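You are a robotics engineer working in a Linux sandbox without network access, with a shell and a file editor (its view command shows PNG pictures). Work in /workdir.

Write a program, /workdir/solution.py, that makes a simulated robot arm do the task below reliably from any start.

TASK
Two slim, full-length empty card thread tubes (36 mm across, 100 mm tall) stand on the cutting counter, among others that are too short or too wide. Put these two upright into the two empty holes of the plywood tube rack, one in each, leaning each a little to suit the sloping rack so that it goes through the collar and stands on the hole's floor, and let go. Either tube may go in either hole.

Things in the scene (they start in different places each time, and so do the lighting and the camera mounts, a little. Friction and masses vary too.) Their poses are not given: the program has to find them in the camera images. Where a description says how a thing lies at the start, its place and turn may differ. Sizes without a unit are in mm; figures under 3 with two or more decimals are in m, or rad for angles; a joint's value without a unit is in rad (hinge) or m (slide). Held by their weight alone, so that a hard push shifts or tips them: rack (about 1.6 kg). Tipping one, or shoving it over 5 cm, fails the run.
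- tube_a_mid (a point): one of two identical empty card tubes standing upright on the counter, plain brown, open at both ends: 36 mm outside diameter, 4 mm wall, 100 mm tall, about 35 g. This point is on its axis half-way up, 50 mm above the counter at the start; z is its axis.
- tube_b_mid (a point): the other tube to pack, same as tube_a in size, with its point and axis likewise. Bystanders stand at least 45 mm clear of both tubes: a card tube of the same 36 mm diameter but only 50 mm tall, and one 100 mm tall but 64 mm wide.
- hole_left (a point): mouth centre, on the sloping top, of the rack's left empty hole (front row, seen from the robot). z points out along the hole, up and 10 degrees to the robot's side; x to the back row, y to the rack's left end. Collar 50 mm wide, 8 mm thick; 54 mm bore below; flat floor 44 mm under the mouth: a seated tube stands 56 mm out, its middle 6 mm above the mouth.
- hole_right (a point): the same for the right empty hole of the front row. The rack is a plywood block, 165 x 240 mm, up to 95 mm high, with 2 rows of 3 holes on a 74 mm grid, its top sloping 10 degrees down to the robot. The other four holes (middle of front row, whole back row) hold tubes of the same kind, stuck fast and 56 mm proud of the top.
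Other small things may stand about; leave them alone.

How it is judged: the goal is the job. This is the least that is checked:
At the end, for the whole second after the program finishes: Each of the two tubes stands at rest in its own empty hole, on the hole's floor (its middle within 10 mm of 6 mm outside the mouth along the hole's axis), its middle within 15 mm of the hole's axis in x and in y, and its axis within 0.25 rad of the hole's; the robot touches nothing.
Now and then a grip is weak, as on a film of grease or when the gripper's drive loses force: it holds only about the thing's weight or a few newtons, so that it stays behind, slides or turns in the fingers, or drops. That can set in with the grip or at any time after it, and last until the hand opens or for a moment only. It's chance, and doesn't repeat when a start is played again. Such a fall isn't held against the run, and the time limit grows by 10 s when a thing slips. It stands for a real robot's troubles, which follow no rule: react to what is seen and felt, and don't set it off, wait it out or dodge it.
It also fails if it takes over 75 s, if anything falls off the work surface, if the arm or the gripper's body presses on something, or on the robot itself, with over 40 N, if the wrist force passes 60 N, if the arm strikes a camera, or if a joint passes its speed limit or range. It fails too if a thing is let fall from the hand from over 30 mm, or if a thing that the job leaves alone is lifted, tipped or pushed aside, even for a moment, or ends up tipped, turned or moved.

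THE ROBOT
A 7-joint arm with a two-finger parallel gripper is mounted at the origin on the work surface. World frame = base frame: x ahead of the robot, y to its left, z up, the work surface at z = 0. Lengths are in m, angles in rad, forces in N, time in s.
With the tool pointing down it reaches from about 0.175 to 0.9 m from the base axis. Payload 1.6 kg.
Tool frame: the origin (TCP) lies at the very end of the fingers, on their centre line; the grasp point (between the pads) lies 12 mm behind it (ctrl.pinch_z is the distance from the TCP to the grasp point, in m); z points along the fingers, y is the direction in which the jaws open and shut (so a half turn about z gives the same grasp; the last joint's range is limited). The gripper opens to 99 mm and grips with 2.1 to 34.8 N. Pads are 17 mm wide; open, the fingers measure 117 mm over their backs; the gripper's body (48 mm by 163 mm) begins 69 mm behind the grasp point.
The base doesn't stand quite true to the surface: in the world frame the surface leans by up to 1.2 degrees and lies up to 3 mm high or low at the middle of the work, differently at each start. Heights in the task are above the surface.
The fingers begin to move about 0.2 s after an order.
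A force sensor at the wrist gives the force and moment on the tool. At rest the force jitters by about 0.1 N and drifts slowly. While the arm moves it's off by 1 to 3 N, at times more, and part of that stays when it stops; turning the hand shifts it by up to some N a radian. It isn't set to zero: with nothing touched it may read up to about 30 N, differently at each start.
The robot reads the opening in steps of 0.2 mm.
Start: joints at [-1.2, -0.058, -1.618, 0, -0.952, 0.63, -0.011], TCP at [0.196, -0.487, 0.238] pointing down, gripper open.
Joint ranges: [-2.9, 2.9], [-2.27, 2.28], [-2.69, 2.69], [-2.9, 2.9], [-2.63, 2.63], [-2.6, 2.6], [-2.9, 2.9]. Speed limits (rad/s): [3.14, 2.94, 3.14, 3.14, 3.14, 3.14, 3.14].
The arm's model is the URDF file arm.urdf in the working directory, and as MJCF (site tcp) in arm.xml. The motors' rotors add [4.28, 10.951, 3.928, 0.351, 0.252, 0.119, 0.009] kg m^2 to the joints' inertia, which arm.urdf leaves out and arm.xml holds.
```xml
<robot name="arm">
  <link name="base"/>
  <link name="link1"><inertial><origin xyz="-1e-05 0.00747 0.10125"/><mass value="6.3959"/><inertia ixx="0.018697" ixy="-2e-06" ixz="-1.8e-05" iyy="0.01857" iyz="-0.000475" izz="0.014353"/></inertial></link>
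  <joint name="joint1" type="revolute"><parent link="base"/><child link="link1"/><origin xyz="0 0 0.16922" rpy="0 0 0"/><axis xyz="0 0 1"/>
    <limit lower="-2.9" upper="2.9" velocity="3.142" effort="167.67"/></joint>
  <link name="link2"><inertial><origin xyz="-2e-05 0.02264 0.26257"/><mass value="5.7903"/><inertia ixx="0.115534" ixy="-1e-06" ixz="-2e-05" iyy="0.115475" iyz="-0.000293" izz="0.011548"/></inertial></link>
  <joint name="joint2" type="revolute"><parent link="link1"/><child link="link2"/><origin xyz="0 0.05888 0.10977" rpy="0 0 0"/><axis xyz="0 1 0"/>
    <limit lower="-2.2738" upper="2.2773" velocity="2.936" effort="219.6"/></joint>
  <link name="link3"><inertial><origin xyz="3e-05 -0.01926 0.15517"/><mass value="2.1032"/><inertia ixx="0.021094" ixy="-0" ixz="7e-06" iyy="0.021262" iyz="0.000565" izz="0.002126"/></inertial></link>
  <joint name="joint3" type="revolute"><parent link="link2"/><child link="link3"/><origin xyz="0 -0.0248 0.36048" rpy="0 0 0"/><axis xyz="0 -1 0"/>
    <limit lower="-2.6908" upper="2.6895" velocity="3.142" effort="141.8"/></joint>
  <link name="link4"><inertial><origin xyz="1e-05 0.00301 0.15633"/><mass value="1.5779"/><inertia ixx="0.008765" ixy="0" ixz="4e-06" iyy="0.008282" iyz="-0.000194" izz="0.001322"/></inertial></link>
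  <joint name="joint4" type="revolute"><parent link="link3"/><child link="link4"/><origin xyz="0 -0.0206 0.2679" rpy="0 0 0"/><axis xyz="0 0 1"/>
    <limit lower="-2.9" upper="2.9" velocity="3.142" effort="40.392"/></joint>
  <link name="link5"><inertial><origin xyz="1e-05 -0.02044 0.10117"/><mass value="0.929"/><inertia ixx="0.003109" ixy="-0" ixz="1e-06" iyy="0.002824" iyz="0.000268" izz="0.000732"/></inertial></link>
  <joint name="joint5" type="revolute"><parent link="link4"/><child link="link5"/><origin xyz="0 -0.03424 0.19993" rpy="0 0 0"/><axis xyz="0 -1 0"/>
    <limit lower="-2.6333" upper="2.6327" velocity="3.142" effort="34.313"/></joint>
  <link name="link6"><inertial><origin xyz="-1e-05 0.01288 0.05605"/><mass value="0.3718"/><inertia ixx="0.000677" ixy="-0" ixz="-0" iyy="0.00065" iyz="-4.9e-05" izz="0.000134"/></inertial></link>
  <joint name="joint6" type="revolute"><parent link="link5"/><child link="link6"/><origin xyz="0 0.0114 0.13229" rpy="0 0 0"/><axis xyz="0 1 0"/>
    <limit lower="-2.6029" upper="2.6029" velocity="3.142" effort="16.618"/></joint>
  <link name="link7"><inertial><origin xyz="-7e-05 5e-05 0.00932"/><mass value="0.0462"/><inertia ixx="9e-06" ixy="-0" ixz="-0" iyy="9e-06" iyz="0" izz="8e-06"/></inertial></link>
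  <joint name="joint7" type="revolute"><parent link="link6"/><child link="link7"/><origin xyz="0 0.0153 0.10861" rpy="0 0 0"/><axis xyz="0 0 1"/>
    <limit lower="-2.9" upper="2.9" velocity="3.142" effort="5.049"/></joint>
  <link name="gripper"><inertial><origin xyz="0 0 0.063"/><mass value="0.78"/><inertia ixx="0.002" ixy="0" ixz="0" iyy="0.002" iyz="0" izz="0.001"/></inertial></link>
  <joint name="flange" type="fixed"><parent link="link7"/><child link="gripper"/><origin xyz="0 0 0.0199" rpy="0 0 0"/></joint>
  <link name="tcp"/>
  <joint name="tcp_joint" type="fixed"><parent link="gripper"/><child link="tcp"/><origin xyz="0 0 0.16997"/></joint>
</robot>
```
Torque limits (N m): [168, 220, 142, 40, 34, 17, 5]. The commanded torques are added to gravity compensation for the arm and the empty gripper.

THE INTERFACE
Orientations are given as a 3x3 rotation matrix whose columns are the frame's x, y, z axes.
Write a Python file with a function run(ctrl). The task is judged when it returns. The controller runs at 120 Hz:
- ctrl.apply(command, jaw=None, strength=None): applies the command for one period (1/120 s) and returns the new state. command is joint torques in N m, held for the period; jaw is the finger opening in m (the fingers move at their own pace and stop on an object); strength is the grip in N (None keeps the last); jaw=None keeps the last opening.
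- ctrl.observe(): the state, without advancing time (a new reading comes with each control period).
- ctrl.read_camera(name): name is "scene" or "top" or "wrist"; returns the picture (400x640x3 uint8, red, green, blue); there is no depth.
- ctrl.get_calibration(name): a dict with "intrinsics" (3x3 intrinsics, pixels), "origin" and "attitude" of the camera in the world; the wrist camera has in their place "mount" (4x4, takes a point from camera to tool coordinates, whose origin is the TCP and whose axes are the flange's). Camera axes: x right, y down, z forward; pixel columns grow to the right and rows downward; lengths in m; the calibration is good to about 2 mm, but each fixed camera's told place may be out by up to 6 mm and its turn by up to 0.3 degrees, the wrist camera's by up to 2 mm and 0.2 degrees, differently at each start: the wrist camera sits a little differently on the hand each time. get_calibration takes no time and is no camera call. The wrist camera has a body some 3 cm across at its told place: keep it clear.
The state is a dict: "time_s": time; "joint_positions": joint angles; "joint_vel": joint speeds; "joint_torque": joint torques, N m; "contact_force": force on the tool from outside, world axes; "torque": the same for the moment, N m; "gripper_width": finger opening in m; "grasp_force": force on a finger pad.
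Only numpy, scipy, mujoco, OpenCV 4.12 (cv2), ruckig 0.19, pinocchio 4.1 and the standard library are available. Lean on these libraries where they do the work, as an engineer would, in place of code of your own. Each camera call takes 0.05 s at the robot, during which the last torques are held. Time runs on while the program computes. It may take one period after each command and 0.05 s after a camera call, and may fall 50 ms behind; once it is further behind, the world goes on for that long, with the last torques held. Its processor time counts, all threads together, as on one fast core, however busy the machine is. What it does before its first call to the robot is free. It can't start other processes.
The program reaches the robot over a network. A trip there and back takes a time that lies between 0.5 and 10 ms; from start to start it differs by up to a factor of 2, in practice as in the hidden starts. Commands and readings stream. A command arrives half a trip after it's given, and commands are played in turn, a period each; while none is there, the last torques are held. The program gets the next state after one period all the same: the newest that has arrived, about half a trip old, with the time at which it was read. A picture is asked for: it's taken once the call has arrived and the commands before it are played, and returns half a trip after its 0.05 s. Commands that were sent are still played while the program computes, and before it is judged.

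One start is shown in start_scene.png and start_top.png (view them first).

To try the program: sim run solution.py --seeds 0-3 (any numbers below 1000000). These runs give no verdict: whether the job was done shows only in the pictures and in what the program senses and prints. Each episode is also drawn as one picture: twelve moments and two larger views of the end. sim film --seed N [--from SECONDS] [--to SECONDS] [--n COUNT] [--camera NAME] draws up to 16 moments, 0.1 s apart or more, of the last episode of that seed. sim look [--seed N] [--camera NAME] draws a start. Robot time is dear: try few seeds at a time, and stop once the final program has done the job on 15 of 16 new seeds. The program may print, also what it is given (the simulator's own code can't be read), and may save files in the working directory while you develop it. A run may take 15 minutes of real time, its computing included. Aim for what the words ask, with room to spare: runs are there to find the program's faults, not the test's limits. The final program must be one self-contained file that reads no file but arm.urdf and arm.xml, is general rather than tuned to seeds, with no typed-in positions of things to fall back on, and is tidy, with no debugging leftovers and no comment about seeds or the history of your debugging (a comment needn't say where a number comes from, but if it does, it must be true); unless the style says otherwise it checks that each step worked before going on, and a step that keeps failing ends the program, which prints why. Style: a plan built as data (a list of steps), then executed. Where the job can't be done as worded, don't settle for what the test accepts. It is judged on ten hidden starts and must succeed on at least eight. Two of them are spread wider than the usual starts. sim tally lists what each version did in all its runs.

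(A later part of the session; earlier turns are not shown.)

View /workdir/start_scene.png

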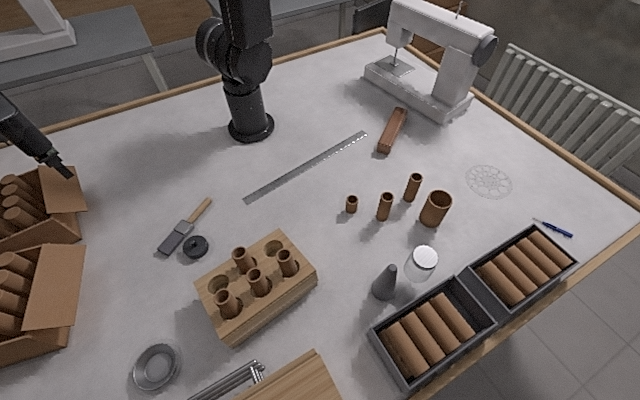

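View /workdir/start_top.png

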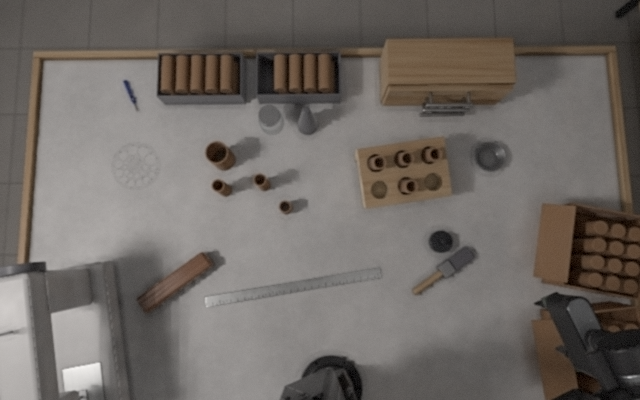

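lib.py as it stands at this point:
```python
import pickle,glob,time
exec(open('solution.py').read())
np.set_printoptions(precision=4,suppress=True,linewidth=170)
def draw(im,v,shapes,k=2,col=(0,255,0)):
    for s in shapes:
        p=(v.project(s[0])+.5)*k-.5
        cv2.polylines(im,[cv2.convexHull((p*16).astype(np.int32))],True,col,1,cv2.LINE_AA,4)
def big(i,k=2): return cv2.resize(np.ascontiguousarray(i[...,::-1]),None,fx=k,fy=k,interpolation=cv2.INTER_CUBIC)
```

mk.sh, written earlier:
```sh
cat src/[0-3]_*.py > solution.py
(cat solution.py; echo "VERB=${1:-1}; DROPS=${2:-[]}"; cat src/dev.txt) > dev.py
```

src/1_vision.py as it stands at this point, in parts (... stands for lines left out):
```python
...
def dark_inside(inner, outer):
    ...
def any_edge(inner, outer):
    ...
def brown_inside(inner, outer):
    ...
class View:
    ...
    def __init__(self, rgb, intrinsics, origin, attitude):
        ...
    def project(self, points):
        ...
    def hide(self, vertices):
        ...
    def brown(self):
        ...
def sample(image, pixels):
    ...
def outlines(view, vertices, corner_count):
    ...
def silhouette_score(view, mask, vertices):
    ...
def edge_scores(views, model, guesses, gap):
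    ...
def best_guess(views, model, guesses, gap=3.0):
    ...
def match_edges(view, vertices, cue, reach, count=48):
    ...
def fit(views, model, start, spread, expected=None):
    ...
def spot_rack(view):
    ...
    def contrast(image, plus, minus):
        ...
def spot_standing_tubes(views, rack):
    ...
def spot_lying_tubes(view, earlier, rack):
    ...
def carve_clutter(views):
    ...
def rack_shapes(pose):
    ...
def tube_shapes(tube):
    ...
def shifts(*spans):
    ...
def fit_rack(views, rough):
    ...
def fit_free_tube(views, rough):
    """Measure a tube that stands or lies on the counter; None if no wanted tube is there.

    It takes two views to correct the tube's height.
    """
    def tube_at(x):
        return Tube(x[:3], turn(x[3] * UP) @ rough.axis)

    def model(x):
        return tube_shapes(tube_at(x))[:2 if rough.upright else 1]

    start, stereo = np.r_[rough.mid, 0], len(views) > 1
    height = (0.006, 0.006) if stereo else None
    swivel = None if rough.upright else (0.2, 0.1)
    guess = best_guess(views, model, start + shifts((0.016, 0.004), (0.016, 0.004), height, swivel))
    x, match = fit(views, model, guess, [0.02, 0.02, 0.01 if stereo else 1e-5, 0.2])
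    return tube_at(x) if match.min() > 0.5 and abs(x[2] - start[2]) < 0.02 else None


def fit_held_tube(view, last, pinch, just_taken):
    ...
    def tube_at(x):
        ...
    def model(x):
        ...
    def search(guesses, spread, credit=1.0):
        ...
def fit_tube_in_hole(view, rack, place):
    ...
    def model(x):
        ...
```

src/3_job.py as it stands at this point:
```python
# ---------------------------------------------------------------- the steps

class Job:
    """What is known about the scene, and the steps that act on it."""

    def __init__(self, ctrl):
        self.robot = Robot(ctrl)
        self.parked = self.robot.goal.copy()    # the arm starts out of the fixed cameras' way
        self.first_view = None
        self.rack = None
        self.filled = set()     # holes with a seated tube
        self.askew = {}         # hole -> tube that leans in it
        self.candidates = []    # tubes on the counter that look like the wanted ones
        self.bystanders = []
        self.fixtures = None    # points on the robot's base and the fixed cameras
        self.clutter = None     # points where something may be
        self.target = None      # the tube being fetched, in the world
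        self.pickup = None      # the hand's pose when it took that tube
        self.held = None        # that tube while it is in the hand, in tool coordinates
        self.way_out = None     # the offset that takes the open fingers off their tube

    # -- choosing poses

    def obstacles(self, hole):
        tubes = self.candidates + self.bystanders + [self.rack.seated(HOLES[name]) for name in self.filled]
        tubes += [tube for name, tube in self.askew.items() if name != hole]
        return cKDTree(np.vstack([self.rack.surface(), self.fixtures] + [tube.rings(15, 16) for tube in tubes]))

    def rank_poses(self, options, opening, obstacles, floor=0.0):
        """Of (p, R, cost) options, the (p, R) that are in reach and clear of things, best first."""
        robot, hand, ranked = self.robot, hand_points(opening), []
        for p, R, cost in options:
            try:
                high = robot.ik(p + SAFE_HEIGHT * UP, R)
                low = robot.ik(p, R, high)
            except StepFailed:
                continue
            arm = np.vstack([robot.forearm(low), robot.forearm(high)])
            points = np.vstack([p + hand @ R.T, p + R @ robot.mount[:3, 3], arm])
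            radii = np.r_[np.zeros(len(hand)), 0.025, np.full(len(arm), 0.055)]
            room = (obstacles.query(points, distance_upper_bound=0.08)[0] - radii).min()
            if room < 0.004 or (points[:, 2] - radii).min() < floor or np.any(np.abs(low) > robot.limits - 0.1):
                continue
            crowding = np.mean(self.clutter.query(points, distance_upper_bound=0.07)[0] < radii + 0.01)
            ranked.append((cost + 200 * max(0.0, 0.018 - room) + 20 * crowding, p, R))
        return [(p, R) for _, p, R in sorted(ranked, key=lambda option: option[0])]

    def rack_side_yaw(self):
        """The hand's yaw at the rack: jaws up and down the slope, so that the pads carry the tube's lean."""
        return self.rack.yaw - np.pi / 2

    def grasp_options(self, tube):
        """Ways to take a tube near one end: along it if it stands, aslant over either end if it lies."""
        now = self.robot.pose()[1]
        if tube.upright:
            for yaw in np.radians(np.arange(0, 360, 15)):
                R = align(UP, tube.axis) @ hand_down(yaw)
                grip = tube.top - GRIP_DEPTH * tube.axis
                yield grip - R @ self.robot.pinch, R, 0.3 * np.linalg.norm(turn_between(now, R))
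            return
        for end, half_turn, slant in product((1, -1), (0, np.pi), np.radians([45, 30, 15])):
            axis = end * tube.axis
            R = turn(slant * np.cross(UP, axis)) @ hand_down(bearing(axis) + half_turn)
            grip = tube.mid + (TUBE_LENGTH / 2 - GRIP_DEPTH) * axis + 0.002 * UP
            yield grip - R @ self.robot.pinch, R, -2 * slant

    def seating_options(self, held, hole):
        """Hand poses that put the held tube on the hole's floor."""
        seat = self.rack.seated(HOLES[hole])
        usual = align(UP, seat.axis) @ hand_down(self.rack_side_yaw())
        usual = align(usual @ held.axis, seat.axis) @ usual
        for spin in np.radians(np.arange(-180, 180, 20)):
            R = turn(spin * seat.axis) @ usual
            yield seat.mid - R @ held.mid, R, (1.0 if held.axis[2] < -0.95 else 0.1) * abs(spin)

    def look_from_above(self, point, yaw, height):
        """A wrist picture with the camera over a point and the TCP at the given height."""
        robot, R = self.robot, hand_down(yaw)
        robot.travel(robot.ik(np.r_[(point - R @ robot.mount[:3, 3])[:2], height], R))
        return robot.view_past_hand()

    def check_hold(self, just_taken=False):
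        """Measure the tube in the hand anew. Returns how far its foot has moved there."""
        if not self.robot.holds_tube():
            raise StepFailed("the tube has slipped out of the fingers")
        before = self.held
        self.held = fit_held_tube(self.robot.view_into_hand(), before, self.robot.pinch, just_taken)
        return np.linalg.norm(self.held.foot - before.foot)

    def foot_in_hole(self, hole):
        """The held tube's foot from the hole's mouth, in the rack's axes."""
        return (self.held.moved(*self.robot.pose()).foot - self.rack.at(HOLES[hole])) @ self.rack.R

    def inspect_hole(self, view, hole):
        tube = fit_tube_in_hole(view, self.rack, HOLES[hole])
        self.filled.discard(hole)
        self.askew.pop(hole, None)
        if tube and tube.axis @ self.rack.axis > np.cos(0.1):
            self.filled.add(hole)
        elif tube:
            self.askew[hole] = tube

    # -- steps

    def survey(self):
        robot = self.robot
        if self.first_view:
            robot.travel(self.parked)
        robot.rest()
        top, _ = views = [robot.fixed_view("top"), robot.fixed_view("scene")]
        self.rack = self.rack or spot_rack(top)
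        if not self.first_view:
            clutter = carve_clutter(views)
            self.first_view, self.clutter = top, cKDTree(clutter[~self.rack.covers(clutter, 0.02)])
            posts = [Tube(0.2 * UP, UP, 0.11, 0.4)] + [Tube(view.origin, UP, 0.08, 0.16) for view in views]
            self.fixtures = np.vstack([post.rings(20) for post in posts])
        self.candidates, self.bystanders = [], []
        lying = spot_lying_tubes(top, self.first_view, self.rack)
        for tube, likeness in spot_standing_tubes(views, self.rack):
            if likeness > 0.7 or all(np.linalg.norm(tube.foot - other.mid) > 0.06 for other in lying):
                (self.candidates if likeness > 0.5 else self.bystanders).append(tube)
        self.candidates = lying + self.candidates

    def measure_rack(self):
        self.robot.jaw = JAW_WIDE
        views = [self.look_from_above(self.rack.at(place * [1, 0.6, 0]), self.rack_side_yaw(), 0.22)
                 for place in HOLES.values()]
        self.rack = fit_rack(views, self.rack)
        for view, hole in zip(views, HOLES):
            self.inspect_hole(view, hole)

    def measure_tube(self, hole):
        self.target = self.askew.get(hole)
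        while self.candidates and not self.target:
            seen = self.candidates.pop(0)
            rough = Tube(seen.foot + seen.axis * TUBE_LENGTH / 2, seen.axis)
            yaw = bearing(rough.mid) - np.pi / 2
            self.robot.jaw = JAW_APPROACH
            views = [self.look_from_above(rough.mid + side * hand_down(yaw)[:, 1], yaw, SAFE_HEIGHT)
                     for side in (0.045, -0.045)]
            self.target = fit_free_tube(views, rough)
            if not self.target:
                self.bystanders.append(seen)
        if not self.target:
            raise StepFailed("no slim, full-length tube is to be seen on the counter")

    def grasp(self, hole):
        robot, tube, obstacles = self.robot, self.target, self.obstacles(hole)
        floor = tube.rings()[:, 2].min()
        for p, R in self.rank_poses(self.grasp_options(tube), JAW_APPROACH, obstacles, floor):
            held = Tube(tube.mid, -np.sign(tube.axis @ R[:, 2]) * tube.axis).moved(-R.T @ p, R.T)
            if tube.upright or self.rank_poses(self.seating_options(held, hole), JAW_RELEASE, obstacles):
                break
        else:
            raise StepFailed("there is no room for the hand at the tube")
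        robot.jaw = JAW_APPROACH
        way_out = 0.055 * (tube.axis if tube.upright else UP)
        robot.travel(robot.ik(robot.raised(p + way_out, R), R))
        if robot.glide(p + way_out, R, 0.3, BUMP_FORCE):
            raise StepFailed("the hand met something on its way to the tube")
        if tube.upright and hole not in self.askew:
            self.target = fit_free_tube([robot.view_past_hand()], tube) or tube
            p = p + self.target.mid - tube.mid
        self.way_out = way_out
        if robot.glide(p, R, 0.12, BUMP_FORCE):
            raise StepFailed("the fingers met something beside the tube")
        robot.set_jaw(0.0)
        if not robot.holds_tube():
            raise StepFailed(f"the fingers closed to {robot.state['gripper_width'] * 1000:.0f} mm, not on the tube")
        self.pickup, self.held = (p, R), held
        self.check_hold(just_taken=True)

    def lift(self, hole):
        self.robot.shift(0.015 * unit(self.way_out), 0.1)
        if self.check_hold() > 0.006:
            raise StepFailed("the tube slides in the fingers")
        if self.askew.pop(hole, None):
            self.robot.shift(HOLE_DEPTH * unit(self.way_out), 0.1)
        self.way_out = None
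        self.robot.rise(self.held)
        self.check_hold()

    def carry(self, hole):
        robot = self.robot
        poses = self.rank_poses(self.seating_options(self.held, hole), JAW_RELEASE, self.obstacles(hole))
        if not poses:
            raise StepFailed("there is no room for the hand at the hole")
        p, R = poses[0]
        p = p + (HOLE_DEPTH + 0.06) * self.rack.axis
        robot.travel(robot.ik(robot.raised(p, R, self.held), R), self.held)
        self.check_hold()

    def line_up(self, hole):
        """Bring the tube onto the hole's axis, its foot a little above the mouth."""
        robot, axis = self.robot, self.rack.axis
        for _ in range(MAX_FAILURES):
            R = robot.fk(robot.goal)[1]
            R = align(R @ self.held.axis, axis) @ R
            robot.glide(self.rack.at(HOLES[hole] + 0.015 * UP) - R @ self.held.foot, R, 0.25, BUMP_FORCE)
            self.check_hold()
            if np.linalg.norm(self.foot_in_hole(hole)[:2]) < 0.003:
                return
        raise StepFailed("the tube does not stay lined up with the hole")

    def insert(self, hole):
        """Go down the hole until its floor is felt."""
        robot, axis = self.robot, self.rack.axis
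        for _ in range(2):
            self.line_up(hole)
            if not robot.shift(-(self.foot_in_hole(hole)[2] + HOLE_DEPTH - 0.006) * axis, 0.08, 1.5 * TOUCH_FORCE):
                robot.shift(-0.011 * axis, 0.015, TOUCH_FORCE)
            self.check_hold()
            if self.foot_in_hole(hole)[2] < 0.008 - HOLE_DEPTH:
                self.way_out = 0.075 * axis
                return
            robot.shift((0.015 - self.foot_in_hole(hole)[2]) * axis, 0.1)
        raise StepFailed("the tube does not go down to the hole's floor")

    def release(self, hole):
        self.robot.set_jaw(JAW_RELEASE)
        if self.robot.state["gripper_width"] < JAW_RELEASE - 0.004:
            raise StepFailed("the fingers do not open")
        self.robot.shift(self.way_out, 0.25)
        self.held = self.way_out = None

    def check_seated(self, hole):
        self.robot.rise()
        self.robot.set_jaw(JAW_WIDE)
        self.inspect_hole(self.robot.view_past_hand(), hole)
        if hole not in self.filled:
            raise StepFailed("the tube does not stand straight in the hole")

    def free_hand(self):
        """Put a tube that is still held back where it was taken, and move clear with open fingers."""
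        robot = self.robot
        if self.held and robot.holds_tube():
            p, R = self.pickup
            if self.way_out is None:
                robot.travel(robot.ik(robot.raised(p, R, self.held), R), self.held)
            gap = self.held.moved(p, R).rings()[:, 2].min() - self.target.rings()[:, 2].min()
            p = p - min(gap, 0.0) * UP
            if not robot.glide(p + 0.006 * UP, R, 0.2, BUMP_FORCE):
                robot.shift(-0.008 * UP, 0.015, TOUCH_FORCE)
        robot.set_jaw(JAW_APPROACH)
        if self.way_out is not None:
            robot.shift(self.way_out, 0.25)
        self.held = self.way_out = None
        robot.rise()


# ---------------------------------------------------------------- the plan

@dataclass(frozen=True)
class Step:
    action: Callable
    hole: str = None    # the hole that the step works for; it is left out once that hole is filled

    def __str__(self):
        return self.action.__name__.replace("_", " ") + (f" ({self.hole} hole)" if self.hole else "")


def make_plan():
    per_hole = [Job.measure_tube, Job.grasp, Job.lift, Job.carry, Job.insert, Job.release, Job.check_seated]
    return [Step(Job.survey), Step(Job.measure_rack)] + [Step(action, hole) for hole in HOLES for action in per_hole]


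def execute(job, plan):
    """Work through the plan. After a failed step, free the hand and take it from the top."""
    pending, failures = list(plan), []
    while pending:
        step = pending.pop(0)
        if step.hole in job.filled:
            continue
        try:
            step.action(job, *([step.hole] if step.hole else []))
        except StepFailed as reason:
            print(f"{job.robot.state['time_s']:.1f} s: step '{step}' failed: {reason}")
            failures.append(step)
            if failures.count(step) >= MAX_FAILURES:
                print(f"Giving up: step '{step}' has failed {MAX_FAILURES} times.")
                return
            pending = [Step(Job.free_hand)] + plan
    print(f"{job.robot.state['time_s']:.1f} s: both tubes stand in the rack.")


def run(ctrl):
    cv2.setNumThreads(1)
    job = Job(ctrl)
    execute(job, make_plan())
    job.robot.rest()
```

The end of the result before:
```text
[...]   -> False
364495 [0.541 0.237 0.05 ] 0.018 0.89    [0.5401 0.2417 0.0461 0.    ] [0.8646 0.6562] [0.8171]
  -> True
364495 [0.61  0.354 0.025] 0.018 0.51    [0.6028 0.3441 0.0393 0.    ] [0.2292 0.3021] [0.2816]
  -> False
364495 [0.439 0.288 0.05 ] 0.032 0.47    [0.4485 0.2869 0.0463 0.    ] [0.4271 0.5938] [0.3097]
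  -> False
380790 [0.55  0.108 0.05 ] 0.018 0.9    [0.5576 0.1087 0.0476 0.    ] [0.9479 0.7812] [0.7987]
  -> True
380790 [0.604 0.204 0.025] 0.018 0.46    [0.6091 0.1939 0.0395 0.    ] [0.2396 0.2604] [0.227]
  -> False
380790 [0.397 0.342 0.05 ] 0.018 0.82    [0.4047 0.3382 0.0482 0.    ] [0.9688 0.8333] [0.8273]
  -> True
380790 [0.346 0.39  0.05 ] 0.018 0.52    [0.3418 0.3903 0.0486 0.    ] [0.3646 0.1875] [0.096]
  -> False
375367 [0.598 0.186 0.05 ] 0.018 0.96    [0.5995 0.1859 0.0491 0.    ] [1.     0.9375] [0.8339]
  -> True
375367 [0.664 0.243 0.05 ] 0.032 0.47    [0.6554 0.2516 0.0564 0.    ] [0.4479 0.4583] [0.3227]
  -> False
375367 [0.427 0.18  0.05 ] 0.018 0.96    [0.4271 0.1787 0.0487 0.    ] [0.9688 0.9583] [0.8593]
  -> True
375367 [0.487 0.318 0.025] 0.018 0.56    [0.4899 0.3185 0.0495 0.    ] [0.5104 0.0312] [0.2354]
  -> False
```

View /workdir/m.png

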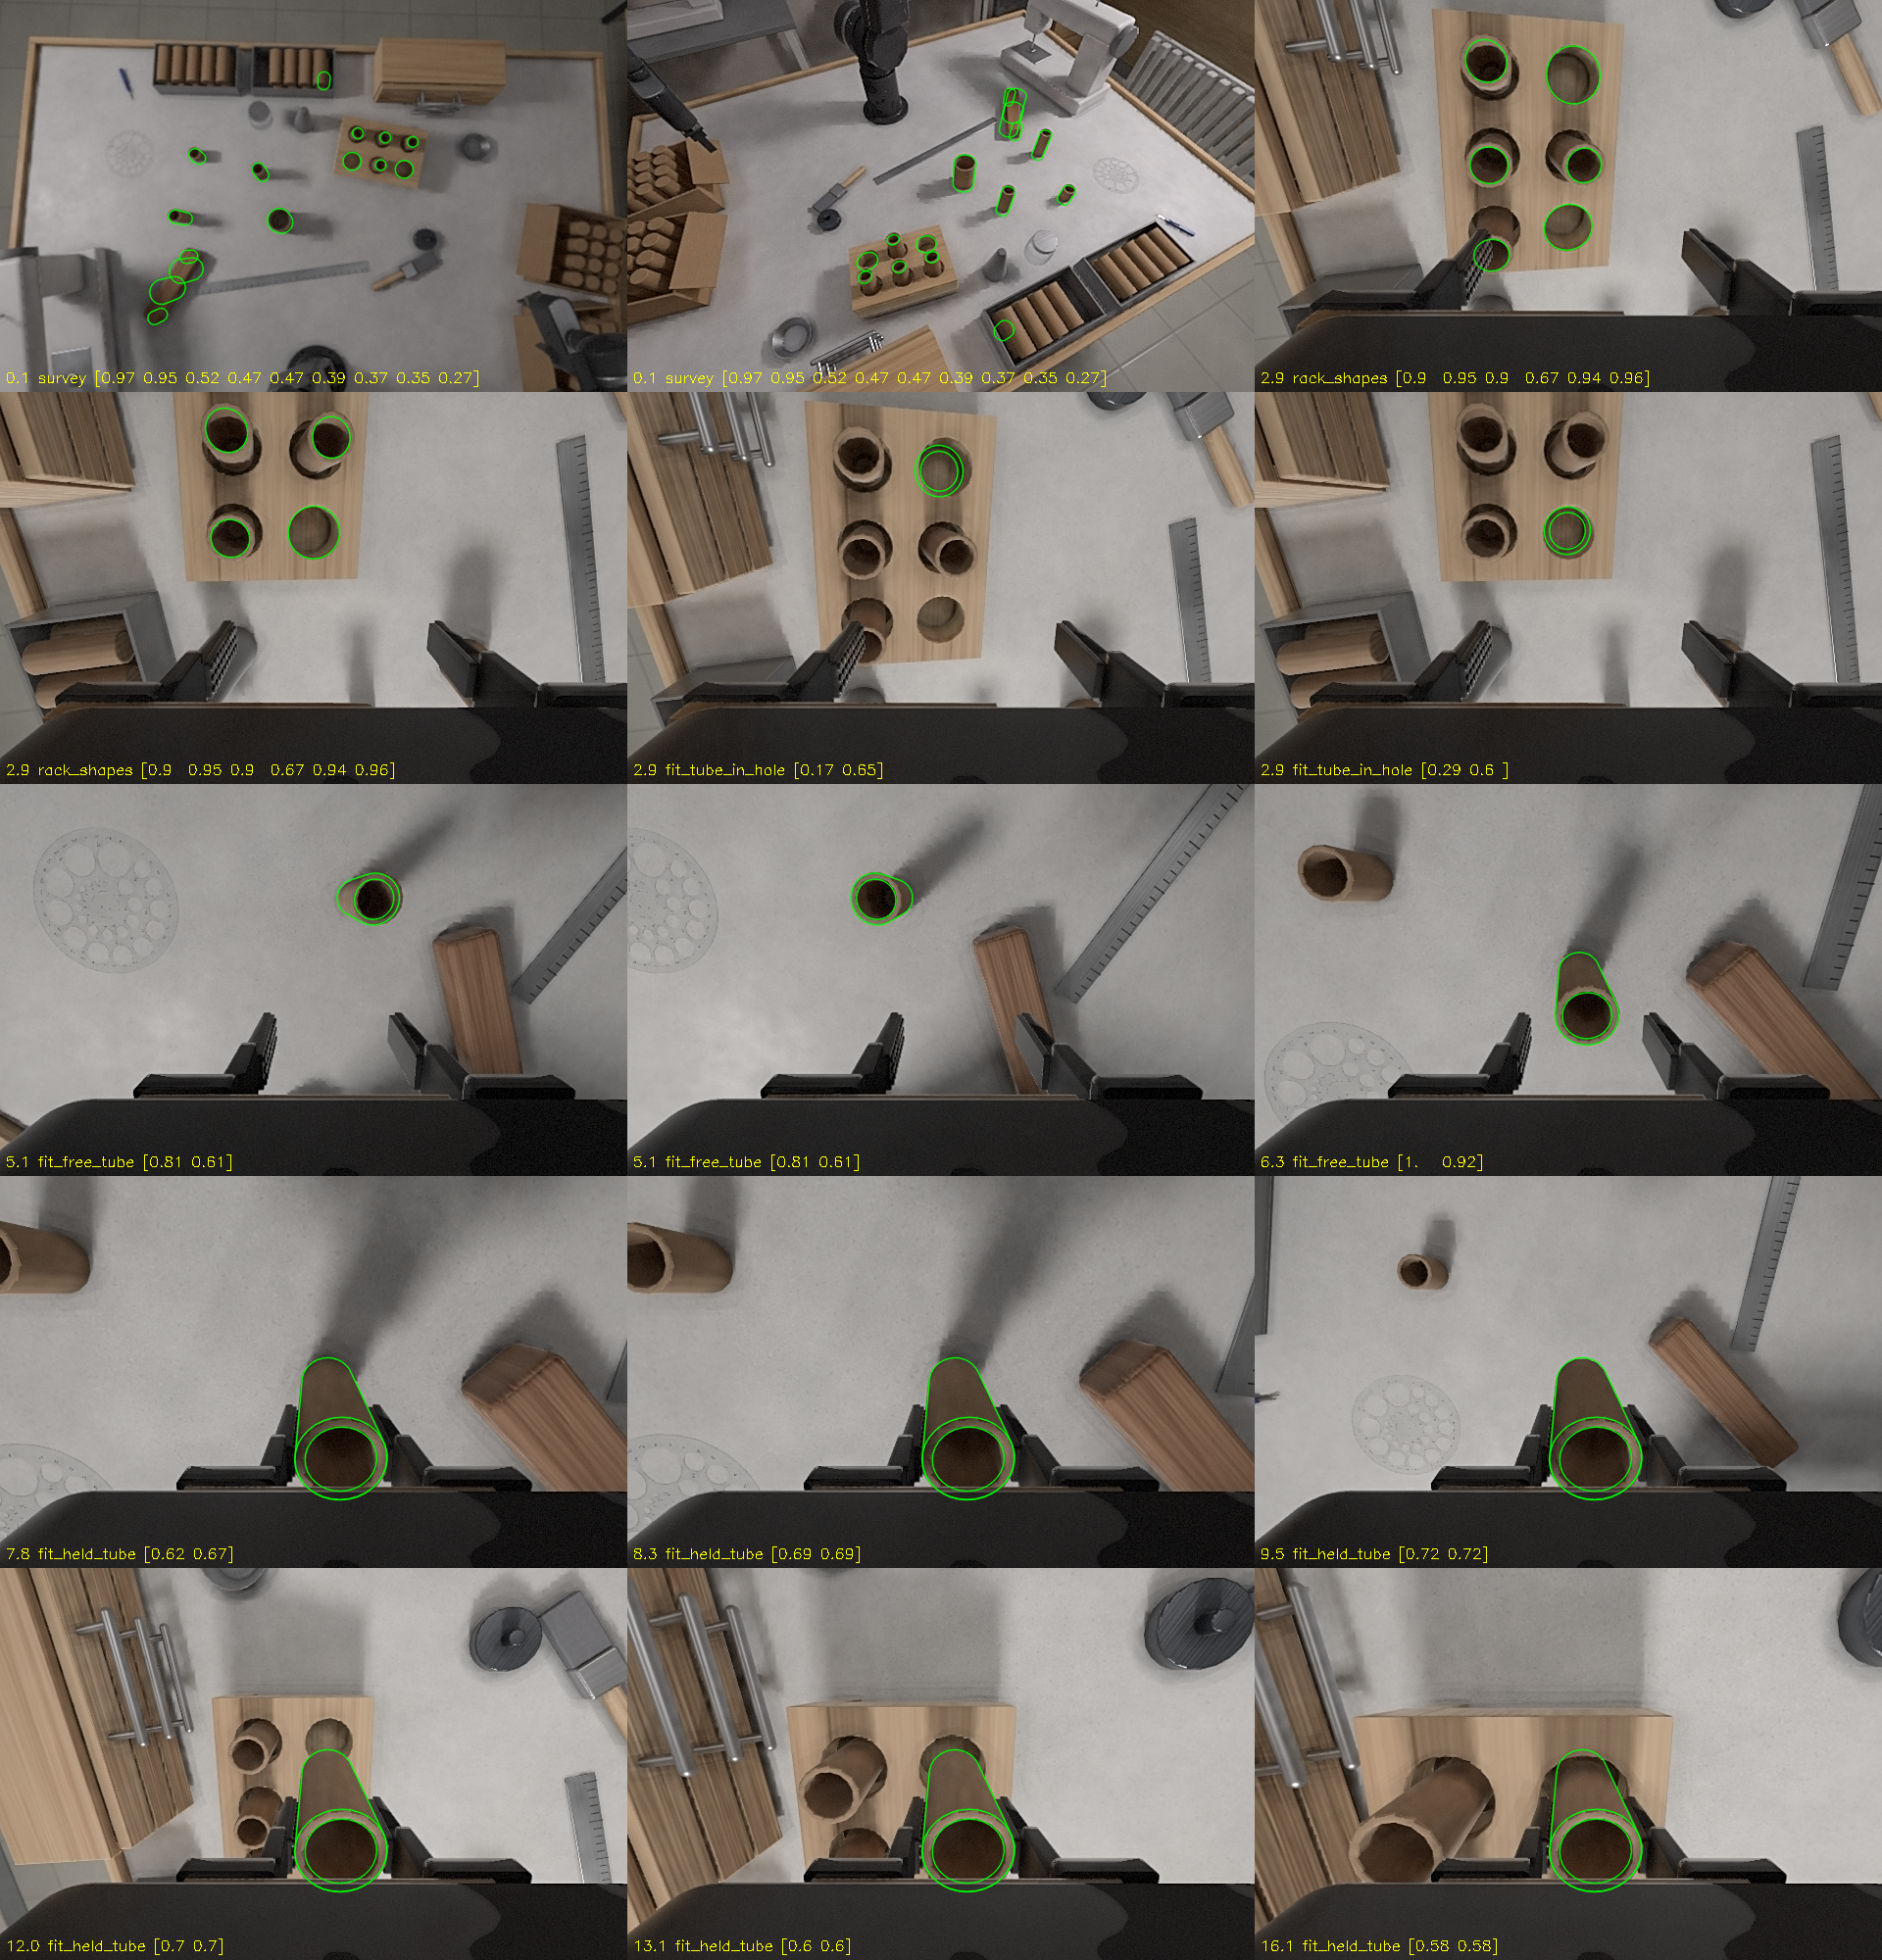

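```bash
cd /workdir; python3 - <<'E'
s=open('src/1_vision.py').read()
s=s.replace('''    x, match = fit(views, model, guess, [0.02, 0.02, 0.01 if''','''    x, _ = fit(views, model, guess, [0.02, 0.02, 0.01 if''').replace("if match.min() > 0.5 and abs(x[2] - start[2]) < 0.02","if edge_scores(views, model, [x], 1.5)[0] > 0.5 and abs(x[2] - start[2]) < 0.02")
open('src/1_vision.py','w').write(s)
s=open('src/3_job.py').read()
s=s.replace("robot.shift(-0.011 * axis","robot.shift(-0.015 * axis")
open('src/3_job.py','w').write(s)
s=open('src/dev.txt').read()
s=s.replace("print('    ',n,x,m.round(2))","print('    ',n,x,m.round(2),edge_scores(views,model,[x],1.5).round(2))")
open('src/dev.txt','w').write(s)
E
sed -i 's/= 4.0, 9.0/= 3.0, 9.0/' src/0_head.py; sed -i 's/1.5 \* TOUCH_FORCE/2 * TOUCH_FORCE/' src/3_job.py; sh mk.sh
cat > tl.py <<'E'
from lib import *
D=pickle.load(open('data/a_385706.pkl','rb'))
class C:
    pinch_z=.0115
    def __init__(s,F): s.V=dict(zip(('top','scene'),F[0][2]))
    def get_calibration(s,n): return D['cal'] if n=='wrist' else dict(zip(('intrinsics','origin','attitude'),s.V[n][1:]))
    def read_camera(s,n): return s.V[n][0]
    def observe(s): return dict(joint_positions=np.array([-1.2,-.058,-1.618,0,-.952,.63,0]),joint_vel=np.zeros(7),contact_force=np.zeros(3))
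    def apply(s,*a,**k): return s.observe()
F=pickle.load(open('data/r_364495.pkl','rb'))['fits']
j=Job(C(F)); j.survey(); j.candidates.pop(0); rng=np.random.default_rng(1)
for i in range(24):
    hole=list(HOLES)[i%2]; ob=j.obstacles(hole)
    while 1:
        a=rng.uniform(0,np.pi); t=Tube(np.array([rng.uniform(.28,.72),rng.uniform(-.3,.45),.018]),np.array([np.cos(a),np.sin(a),0]))
        if ob.query(t.rings(6))[0].min()>.007: break
    t0=time.time(); P=j.rank_poses(j.grasp_options(t),JAW_APPROACH,ob,0); o='NONE'
    for p,R in P:
        held = Tube(t.mid, -np.sign(t.axis @ R[:, 2]) * t.axis).moved(-R.T @ p, R.T)
        S=j.rank_poses(j.seating_options(held,hole),JAW_RELEASE,ob)
        if S: o=f'{held.axis.round(2)} {len(S)} {j.robot.ik(p+.1*UP,R).round(1)} {j.robot.ik(S[0][0]+.1*UP,S[0][1]).round(1)} {S[0][1][:,2].round(1)}'; break
    print(t.mid[:2].round(2),round(a,1),round(ob.query(t.rings(6))[0].min(),3),len(P),o,round(time.time()-t0,2))
E
python3 tl.py
```

```text
[ 0.7  -0.19] 1.6 0.017 0 NONE 0.02
[0.42 0.02] 3.0 0.031 2 [ 0.97 -0.   -0.26] 4 [ 0.1 -0.6 -2.3 -0.1 -1.   0.2  0.3] [ 0.7  0.  -2.3 -1.5 -1.   0.5 -0.6] [ 0.7 -0.7 -0.1] 0.03
[0.46 0.11] 2.6 0.055 10 [-0.71 -0.   -0.71] 11 [ 0.9 -0.3 -2.4 -0.9 -0.9  0.2 -1.3] [-0.9 -0.2 -2.1  1.  -0.9  0.3 -1.9] [ 0.7  0.4 -0.6] 0.04
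[0.61 0.1 ] 0.1 0.066 4 [-0.71  0.   -0.71] 10 [ 0.1  1.  -0.7  0.  -0.9  1.4  0.1] [ 0.5  0.1 -1.8 -0.8 -1.   0.6  2.2] [ 0.1 -0.7 -0.7] 0.04
[0.34 0.  ] 1.4 0.138 12 [-0.71  0.   -0.71] 11 [ 0.7 -0.  -2.  -0.5 -1.1  0.6 -0.7] [-0.9 -0.2 -2.1  1.  -0.9  0.3 -1.9] [ 0.7  0.4 -0.6] 0.04
[0.49 0.44] 0.9 0.072 5 [-0.71  0.   -0.71] 10 [ 0.8  1.1 -0.5 -0.1 -0.8  1.5 -0.2] [ 0.5  0.1 -1.8 -0.8 -1.   0.6  2.2] [ 0.1 -0.7 -0.7] 0.04
[0.6  0.11] 3.0 0.066 5 [ 0.97 -0.   -0.26] 5 [ 0.2  0.  -1.8 -0.1 -0.8  0.3  0.4] [-0.9  0.7 -1.3  0.9 -1.   1.1  0.7] [ 0.   1.  -0.3] 0.04
[0.33 0.17] 1.6 0.084 10 [-0.71  0.   -0.71] 10 [-0.4 -0.3 -2.3  0.7 -1.1  0.5  1. ] [ 0.5  0.1 -1.8 -0.8 -1.   0.6  2.2] [ 0.1 -0.7 -0.7] 0.04
[0.51 0.04] 0.1 0.01 0 NONE 0.01
[0.64 0.21] 0.5 0.039 3 [-0.97  0.   -0.26] 3 [ 0.3  0.7 -1.  -0.  -0.8  0.9 -0.1] [ 0.6  0.4 -1.7 -1.  -1.1  0.8  2.5] [ 0.  -1.  -0.3] 0.03
[0.67 0.05] 2.7 0.019 0 NONE 0.01
[0.28 0.18] 0.9 0.103 2 [-0.97  0.   -0.26] 3 [ 0.6 -0.2 -2.  -0.1 -1.1  0.5 -0.2] [ 0.6  0.4 -1.7 -1.  -1.1  0.8  2.5] [ 0.  -1.  -0.3] 0.03
[0.35 0.06] 3.0 0.107 3 [-0.87  0.   -0.5 ] 5 [ 0.1  0.1 -1.8  0.1 -1.1  0.7  0.2] [-1.1 -0.1 -2.2  1.3 -0.9  0.4 -2.2] [ 0.8  0.4 -0.4] 0.03
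[0.47 0.14] 2.8 0.079 8 [-0.87 -0.   -0.5 ] 4 [ 0.7 -0.4 -2.3 -0.5 -0.9  0.2 -1.9] [ 0.5  0.3 -1.7 -0.9 -1.   0.7  2.4] [ 0.1 -0.9 -0.5] 0.04
[0.67 0.2 ] 2.6 0.065 9 [ 0.97 -0.   -0.26] 5 [ 0.4  0.3 -1.5 -0.2 -0.7  0.5  1. ] [-0.9  0.7 -1.3  0.9 -1.   1.1  0.7] [ 0.   1.  -0.3] 0.04
[0.31 0.32] 2.6 0.05 5 [ 0.97 -0.   -0.26] 4 [ 0.5 -0.1 -1.9  0.2 -1.   0.5 -2.1] [ 0.7  0.  -2.3 -1.5 -1.   0.5 -0.6] [ 0.7 -0.7 -0.1] 0.03
[ 0.36 -0.  ] 2.2 0.097 7 [-0.87  0.   -0.5 ] 5 [-0.4  0.  -1.9  0.3 -1.1  0.6  0.6] [-1.1 -0.1 -2.2  1.3 -0.9  0.4 -2.2] [ 0.8  0.4 -0.4] 0.03
[0.4  0.02] 0.0 0.053 3 [-0.97 -0.   -0.26] 3 [ 0.  -0.  -1.8  0.  -1.   0.6  0. ] [ 0.6  0.4 -1.7 -1.  -1.1  0.8  2.5] [ 0.  -1.  -0.3] 0.03
[0.56 0.31] 2.7 0.027 2 [ 0.71 -0.   -0.71] 12 [ 0.2  0.8 -0.9  0.5 -0.9  1.1 -2.5] [-0.8  0.3 -1.5  0.7 -1.   0.8  0.7] [ 0.1  0.7 -0.7] 0.04
[ 0.39 -0.11] 3.1 0.062 2 [-0.97 -0.   -0.26] 3 [-0.4 -0.6 -2.3  0.1 -1.   0.2  2.7] [ 0.6  0.4 -1.7 -1.  -1.1  0.8  2.5] [ 0.  -1.  -0.3] 0.03
[ 0.34 -0.02] 2.2 0.119 7 [-0.71  0.   -0.71] 11 [-0.5  0.2 -1.8  0.3 -1.1  0.8  0.4] [-0.9 -0.2 -2.1  1.  -0.9  0.3 -1.9] [ 0.7  0.4 -0.6] 0.03
[0.65 0.24] 1.8 0.048 12 [ 0.87 -0.   -0.5 ] 5 [ 0.6  0.6 -1.2 -0.5 -0.8  0.8  2. ] [ 0.7 -0.2 -2.3 -1.3 -0.9  0.3 -0.9] [ 0.6 -0.7 -0.4] 0.04
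[ 0.37 -0.09] 0.3 0.076 4 [-0.97 -0.   -0.26] 5 [-0.1 -0.1 -1.9 -0.1 -1.   0.5 -0.4] [-1.   0.5 -1.6  1.1 -1.   0.9 -2.4] [ 0.4  0.9 -0.2] 0.03
[0.42 0.13] 1.0 0.072 6 [-0.97 -0.   -0.26] 3 [ 0.1 -0.4 -2.2  0.2 -1.   0.3  2.2] [ 0.6  0.4 -1.7 -1.  -1.1  0.8  2.5] [ 0.  -1.  -0.3] 0.03
```

```bash
cd /workdir; python3 - <<'E'
s=open('src/3_job.py').read()
s=s.replace("-2 * slant","-4 * slant")
s=s.replace('''        self.robot.rise()
        self.robot.set_jaw(JAW_WIDE)
        self.inspect_hole(self.robot.view_past_hand(), hole)
''','''        self.inspect_hole(self.look_at_hole(hole), hole)
''')
s=s.replace('''        self.robot.jaw = JAW_WIDE
        views = [self.look_from_above(self.rack.at(place * [1, 0.6, 0]), self.rack_side_yaw(), 0.22)
                 for place in HOLES.values()]
''','''        views = [self.look_at_hole(hole) for hole in HOLES]
''')
s=s.replace('''    def check_hold(''','''    def look_at_hole(self, hole):
        self.robot.rise()
        self.robot.jaw = JAW_WIDE
        return self.look_from_above(self.rack.at(HOLES[hole] * [1, 0.6, 0]), self.rack_side_yaw(), 0.22)

    def check_hold(''')
open('src/3_job.py','w').write(s)
s=open('src/dev.txt').read()
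s=s.replace("def _wrap(n):","""_slt=spot_lying_tubes
def spot_lying_tubes(*a):
    T=_slt(*a)
    if T: print('    lying',[(t.mid,t.axis) for t in T])
    return T
def _wrap(n):""")
open('src/dev.txt','w').write(s)
E
sh mk.sh 1 "[('carry',1,.4),('lift',2,.8),('carry',2,.5),('insert',1,.0)]"; sim run dev.py --seeds 6-9
```

```text
seed 6: ran (42.53 s, 4.47 s of it while the program computed)
  peaks (forces smoothed over 0.04 s; joint_speed as a share of its limit): {'wrist_N': 6.15, 'joint_speed': 0.56}
  printed:
    key 419849
    0.0 survey
        tubes [([0.41, 0.34], 0.018, 0.05, 0.63), ([0.43, 0.05], 0.018, 0.1, 0.51), ([0.59, 0.19], 0.032, 0.1, 0.43), ([0.84, -0.01], 0.018, 0.1, 0.43)] rack [ 0.48   -0.16    0.0807  0.2094]
    0.1 measure_rack
         rack_shapes [ 0.4786 -0.1593  0.0818  0.1942  0.005   0.0112] [0.9  1.   0.95 0.81 0.93 0.9 ] [0.71]
         fit_tube_in_hole [0.0067 0.0063 0.0547] [0.15 0.56] [0.35]
         fit_tube_in_hole [ 0.0072 -0.0052  0.0572] [0.17 0.6 ] [0.33]
    2.6 measure_tube right
         fit_free_tube [0.4138 0.3337 0.0535 0.    ] [0.92 0.78] [0.81]
    4.8 grasp right
         fit_free_tube [0.4136 0.334  0.0535 0.    ] [0.98 1.  ] [0.95]
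         held 7.4 [ 0.6 -0.4 60.8] [-0.    0.01 -1.  ] [0.72 0.74]
    7.4 lift right
    9.1 carry right
    11.4 insert right
         foot [ 0.0001 -0.0001 -0.0456]
    15.1 release right
    16.3 check_seated right
         fit_tube_in_hole [-0.0003 -0.0003  0.0536] [0.79 0.79] [0.64]
    17.2 measure_tube left
         fit_free_tube [0.4243 0.0547 0.0484 0.    ] [0.79 0.58] [0.83]
    18.9 grasp left
         fit_free_tube [0.4244 0.0563 0.0484 0.    ] [1. 1.] [0.97]
         held 21.6 [ 0.2 -0.9 59.2] [-0.    0.01 -1.  ] [0.72 0.85]
    21.6 lift left
    INJECT ('lift', 2, 0.8) 22.4
         held 23.2 [ 0.2 -0.9 59.2] [-0.    0.01 -1.  ] [0.08 0.08]
    23.2 carry left
    24.2 s: step 'carry (left hole)' failed: the tube has slipped out of the fingers
    24.2 free_hand
    24.8 survey
        tubes [([0.42, 0.06], 0.018, 0.05, 0.55), ([0.59, 0.19], 0.032, 0.1, 0.44), ([0.84, -0.0], 0.018, 0.05, 0.42), ([0.39, 0.44], 0.018, 0.05, 0.41)] rack [ 0.4786 -0.1593  0.0818  0.1942]
    26.0 measure_rack
         rack_shapes [ 0.4786 -0.1593  0.0818  0.1946  0.0053  0.0105] [0.75 1.   0.94 0.83 0.9  0.9 ] [0.68]
         fit_tube_in_hole [-0.0003 -0.0002  0.0539] [0.83 0.81] [0.65]
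         fit_tube_in_hole [ 0.0094 -0.0032  0.0574] [0.19 0.54] [0.36]
    28.1 measure_tube left
         fit_free_tube [0.4231 0.0545 0.0521 0.    ] [0.93 0.83] [0.86]
    29.9 grasp left
         fit_free_tube [0.4226 0.0551 0.0521 0.    ] [0.98 1.  ] [0.97]
         held 32.5 [ 0.3 -0.3 60.6] [-0.    0.01 -1.  ] [0.78 0.82]
    32.5 lift left
    34.2 carry left
    35.3 insert left
         foot [ 0.0002  0.     -0.0459]
    39.0 release left
    40.2 check_seated left
         fit_tube_in_hole [-0.0004  0.0002  0.0533] [0.98 0.73] [0.78]
    41.0 s: both tubes stand in the rack.
seed 7: ran (51.75 s, 4.58 s of it while the program computed)
  peaks (forces smoothed over 0.04 s; joint_speed as a share of its limit): {'wrist_N': 5.03, 'joint_speed': 0.64}
  printed:
    key 350174
    0.0 survey
        tubes [([0.6, 0.25], 0.018, 0.05, 0.83), ([0.45, 0.24], 0.018, 0.05, 0.72), ([0.36, 0.41], 0.018, 0.05, 0.4), ([0.26, 0.45], 0.018, 0.1, 0.39)] rack [ 0.628  -0.208   0.0807 -0.1396]
    0.1 measure_rack
         rack_shapes [ 0.6277 -0.2082  0.077  -0.1109  0.0136 -0.0039] [0.98 0.97 0.96 0.92 0.95 0.96] [0.74]
         fit_tube_in_hole [0.01   0.0095 0.0565] [0.38 0.65] [0.38]
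         fit_tube_in_hole [ 0.0097 -0.0063  0.0565] [0.25 0.46] [0.41]
    2.8 measure_tube right
         fit_free_tube [0.6046 0.2483 0.0495 0.    ] [0.43 0.53] [0.7]
    4.9 grasp right
         fit_free_tube [0.6061 0.2478 0.0495 0.    ] [0.96 0.96] [0.83]
         held 7.8 [-0.2  0.  59.9] [-0.    0.01 -1.  ] [0.54 0.61]
    7.8 lift right
    9.5 carry right
    11.6 insert right
         foot [ 0.      0.0002 -0.0489]
    15.6 release right
    16.8 check_seated right
         fit_tube_in_hole [-0.0003 -0.0007  0.0531] [0.9  0.83] [0.63]
    17.8 measure_tube left
         fit_free_tube [0.4572 0.2333 0.0523 0.    ] [0.95 0.82] [0.78]
    19.8 grasp left
         fit_free_tube [0.4574 0.2329 0.0523 0.    ] [0.79 1.  ] [0.92]
         held 22.4 [ 0.7  2.7 60.8] [ 0.   -0.01 -1.  ] [0.47 0.78]
    22.4 lift left
    24.1 carry left
    INJECT ('carry', 2, 0.5) 24.6083
    25.6 s: step 'carry (left hole)' failed: the tube has slipped out of the fingers
    25.6 free_hand
    26.2 survey
        lying [(array([0.636, 0.076, 0.018]), array([-0.9848,  0.1736,  0.    ]))]
        tubes [([0.66, 0.07], 0.018, 0.05, 0.47), ([0.61, 0.08], 0.018, 0.05, 0.46), ([0.36, 0.41], 0.018, 0.05, 0.39), ([0.26, 0.45], 0.018, 0.1, 0.39)] rack [ 0.6277 -0.2082  0.077  -0.1109]
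    27.6 measure_rack
         rack_shapes [ 0.6275 -0.2083  0.0772 -0.112   0.0122 -0.0033] [0.75 0.98 0.96 0.9  0.97 0.94] [0.7]
         fit_tube_in_hole [-0.0002 -0.0006  0.0527] [0.92 0.81] [0.61]
         fit_tube_in_hole [ 0.0096 -0.0028  0.0574] [0.19 0.58] [0.39]
    29.9 measure_tube left
         fit_free_tube [ 0.6385  0.0801  0.018  -0.0396] [0.98] [0.91]
    31.8 grasp left
         held 37.8 [51.2  2.2 40.5] [-0.71 -0.01 -0.71] [0.26 0.76]
    37.8 lift left
    39.6 carry left
    44.1 insert left
         foot [ 0.0004 -0.0005 -0.045 ]
    47.8 release left
    49.0 check_seated left
         fit_tube_in_hole [-0.001   0.0014  0.0528] [0.92 0.73] [0.83]
    50.2 s: both tubes stand in the rack.
seed 8: ran (31.89 s, 3.33 s of it while the program computed)
  peaks (forces smoothed over 0.04 s; joint_speed as a share of its limit): {'wrist_N': 5.82, 'joint_speed': 0.64}
  printed:
    key 405591
    0.0 survey
        tubes [([0.49, 0.19], 0.018, 0.05, 0.84), ([0.57, 0.24], 0.018, 0.05, 0.76), ([0.64, 0.17], 0.032, 0.1, 0.46), ([0.85, -0.01], 0.018, 0.1, 0.44)] rack [ 0.484  -0.276   0.0807  0.    ]
    0.1 measure_rack
         rack_shapes [ 0.4849 -0.273   0.0787 -0.018   0.0018  0.0048] [0.94 1.   0.83 0.73 0.9  0.98] [0.71]
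         fit_tube_in_hole [0.0118 0.0029 0.0555] [0.31 0.62] [0.39]
         fit_tube_in_hole [ 0.0094 -0.0041  0.0568] [0.19 0.6 ] [0.39]
    2.4 measure_tube right
         fit_free_tube [0.4921 0.1896 0.0472 0.    ] [0.97 0.76] [0.83]
    4.6 grasp right
         fit_free_tube [0.491  0.1906 0.0472 0.    ] [0.9  0.83] [0.92]
         held 7.5 [ 1.1  0.9 60.9] [-0.    0.01 -1.  ] [0.38 0.6 ]
    7.5 lift right
    9.2 carry right
    11.4 insert right
    INJECT ('insert', 1, 0.0) 11.7167
    12.4 s: step 'insert (right hole)' failed: the tube has slipped out of the fingers
    12.4 free_hand
    13.2 survey
        tubes [([0.57, 0.24], 0.018, 0.05, 0.76), ([0.64, 0.17], 0.032, 0.1, 0.46), ([0.85, -0.01], 0.018, 0.1, 0.44), ([0.51, 0.32], 0.018, 0.05, 0.43)] rack [ 0.4849 -0.273   0.0787 -0.018 ]
    14.2 measure_rack
         rack_shapes [ 0.4849 -0.273   0.0787 -0.0191  0.0009  0.0056] [0.9  1.   0.9  0.79 0.95 0.97] [0.7]
         fit_tube_in_hole [-0.0036 -0.0046  0.0535] [0.73 0.71] [0.62]
         fit_tube_in_hole [ 0.0094 -0.0078  0.0567] [0.31 0.52] [0.35]
    16.2 measure_tube left
         fit_free_tube [0.5671 0.2407 0.0465 0.    ] [0.97 0.74] [0.83]
    18.4 grasp left
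         fit_free_tube [0.5673 0.2412 0.0465 0.    ] [1. 1.] [0.96]
         held 21.1 [ 0.4  0.6 60.4] [ 0.    0.01 -1.  ] [0.43 0.8 ]
    21.1 lift left
    22.8 carry left
    24.7 insert left
         foot [ 0.0002  0.0001 -0.0454]
    28.4 release left
    29.6 check_seated left
         fit_tube_in_hole [-0.0007 -0.0002  0.0542] [0.88 0.58] [0.7]
    30.4 s: both tubes stand in the rack.
seed 9: ran (56.58 s, 5.97 s of it while the program computed)
  peaks (forces smoothed over 0.04 s; joint_speed as a share of its limit): {'wrist_N': 36.83, 'joint_speed': 0.64}
  printed:
    key 392219
    0.0 survey
        tubes [([0.49, 0.43], 0.018, 0.1, 0.93), ([0.57, 0.38], 0.018, 0.1, 0.93), ([0.59, 0.19], 0.018, 0.05, 0.55), ([0.47, 0.15], 0.032, 0.1, 0.47)] rack [ 0.6    -0.184   0.0807  0.0698]
    0.1 measure_rack
         rack_shapes [ 0.5932 -0.1866  0.0781  0.1108 -0.0023  0.0066] [0.83 0.9  0.83 0.73 0.95 1.  ] [0.67]
         fit_tube_in_hole [0.0129 0.0064 0.0568] [0.1  0.77] [0.3]
         fit_tube_in_hole [ 0.0132 -0.0067  0.0593] [0.25 0.69] [0.36]
    2.7 measure_tube right
         fit_free_tube [0.4917 0.4297 0.0449 0.    ] [0.96 0.95] [0.81]
    5.0 grasp right
         fit_free_tube [0.4916 0.4298 0.0449 0.    ] [0.75 0.88] [0.73]
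         held 7.6 [ 0.7 -1.4 61.3] [-0.    0.02 -1.  ] [0.45 0.47]
    7.6 lift right
    9.3 carry right
    12.0 insert right
    INJECT ('insert', 1, 0.0) 12.325
    13.0 s: step 'insert (right hole)' failed: the tube has slipped out of the fingers
    13.0 free_hand
    13.8 survey
        tubes [([0.57, 0.38], 0.018, 0.1, 0.96), ([0.59, 0.19], 0.018, 0.05, 0.56), ([0.47, 0.15], 0.032, 0.1, 0.47), ([0.35, 0.43], 0.018, 0.05, 0.39)] rack [ 0.5932 -0.1866  0.0781  0.1108]
    15.1 measure_rack
         rack_shapes [ 0.5932 -0.1865  0.078   0.1107 -0.0015  0.0061] [0.44 0.96 0.79 0.77 0.93 1.  ] [0.64]
         fit_tube_in_hole [0.0111 0.0027 0.0554] [0.12 0.62] [0.21]
         fit_tube_in_hole [ 0.0093 -0.0081  0.0562] [0.23 0.58] [0.34]
    17.2 measure_tube right
         fit_free_tube [0.5672 0.385  0.0443 0.    ] [0.94 0.9 ] [0.78]
    19.5 grasp right
         fit_free_tube [0.5669 0.3852 0.0443 0.    ] [0.88 1.  ] [0.74]
         held 23.1 [ 0.3  0.5 61.3] [-0. -0. -1.] [0.53 0.55]
    23.1 lift right
    24.9 carry right
    27.4 insert right
    29.6 s: step 'insert (right hole)' failed: the tube does not stay lined up with the hole
    29.6 free_hand
    35.9 survey
        tubes [([0.57, 0.38], 0.018, 0.1, 0.96), ([0.59, 0.19], 0.018, 0.05, 0.55), ([0.47, 0.15], 0.032, 0.1, 0.47), ([0.35, 0.43], 0.018, 0.05, 0.39)] rack [ 0.5932 -0.1865  0.078   0.1107]
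    38.3 measure_rack
         rack_shapes [ 0.5932 -0.1866  0.078   0.1101 -0.002   0.0061] [0.42 0.95 0.79 0.75 0.93 1.  ] [0.64]
         fit_tube_in_hole [0.0064 0.0035 0.0565] [0.19 0.54] [0.2]
         fit_tube_in_hole [ 0.0091 -0.0081  0.056 ] [0.25 0.58] [0.35]
    40.5 measure_tube right
         fit_free_tube [0.5672 0.3852 0.0442 0.    ] [0.95 0.9 ] [0.77]
    42.7 grasp right
         fit_free_tube [0.567  0.3852 0.0442 0.    ] [0.96 1.  ] [0.74]
         held 46.4 [ 0.4  0.2 61.2] [-0. -0. -1.] [0.55 0.57]
    46.4 lift right
    48.1 carry right
    50.6 insert right
         held 53.5 [20.7  0.2 54.4] [-0.3  -0.   -0.96] [0.13 0.5 ]
    54.8 s: step 'insert (right hole)' failed: the tube does not stay lined up with the hole
    Giving up: step 'insert (right hole)' has failed 3 times.
seed 6 drawn, picture: /workdir/pics/film_11_6.png
seed 7 drawn, picture: /workdir/pics/film_11_7.png
seed 8 drawn, picture: /workdir/pics/film_11_8.png
seed 9 drawn, picture: /workdir/pics/film_11_9.png
4 run
```

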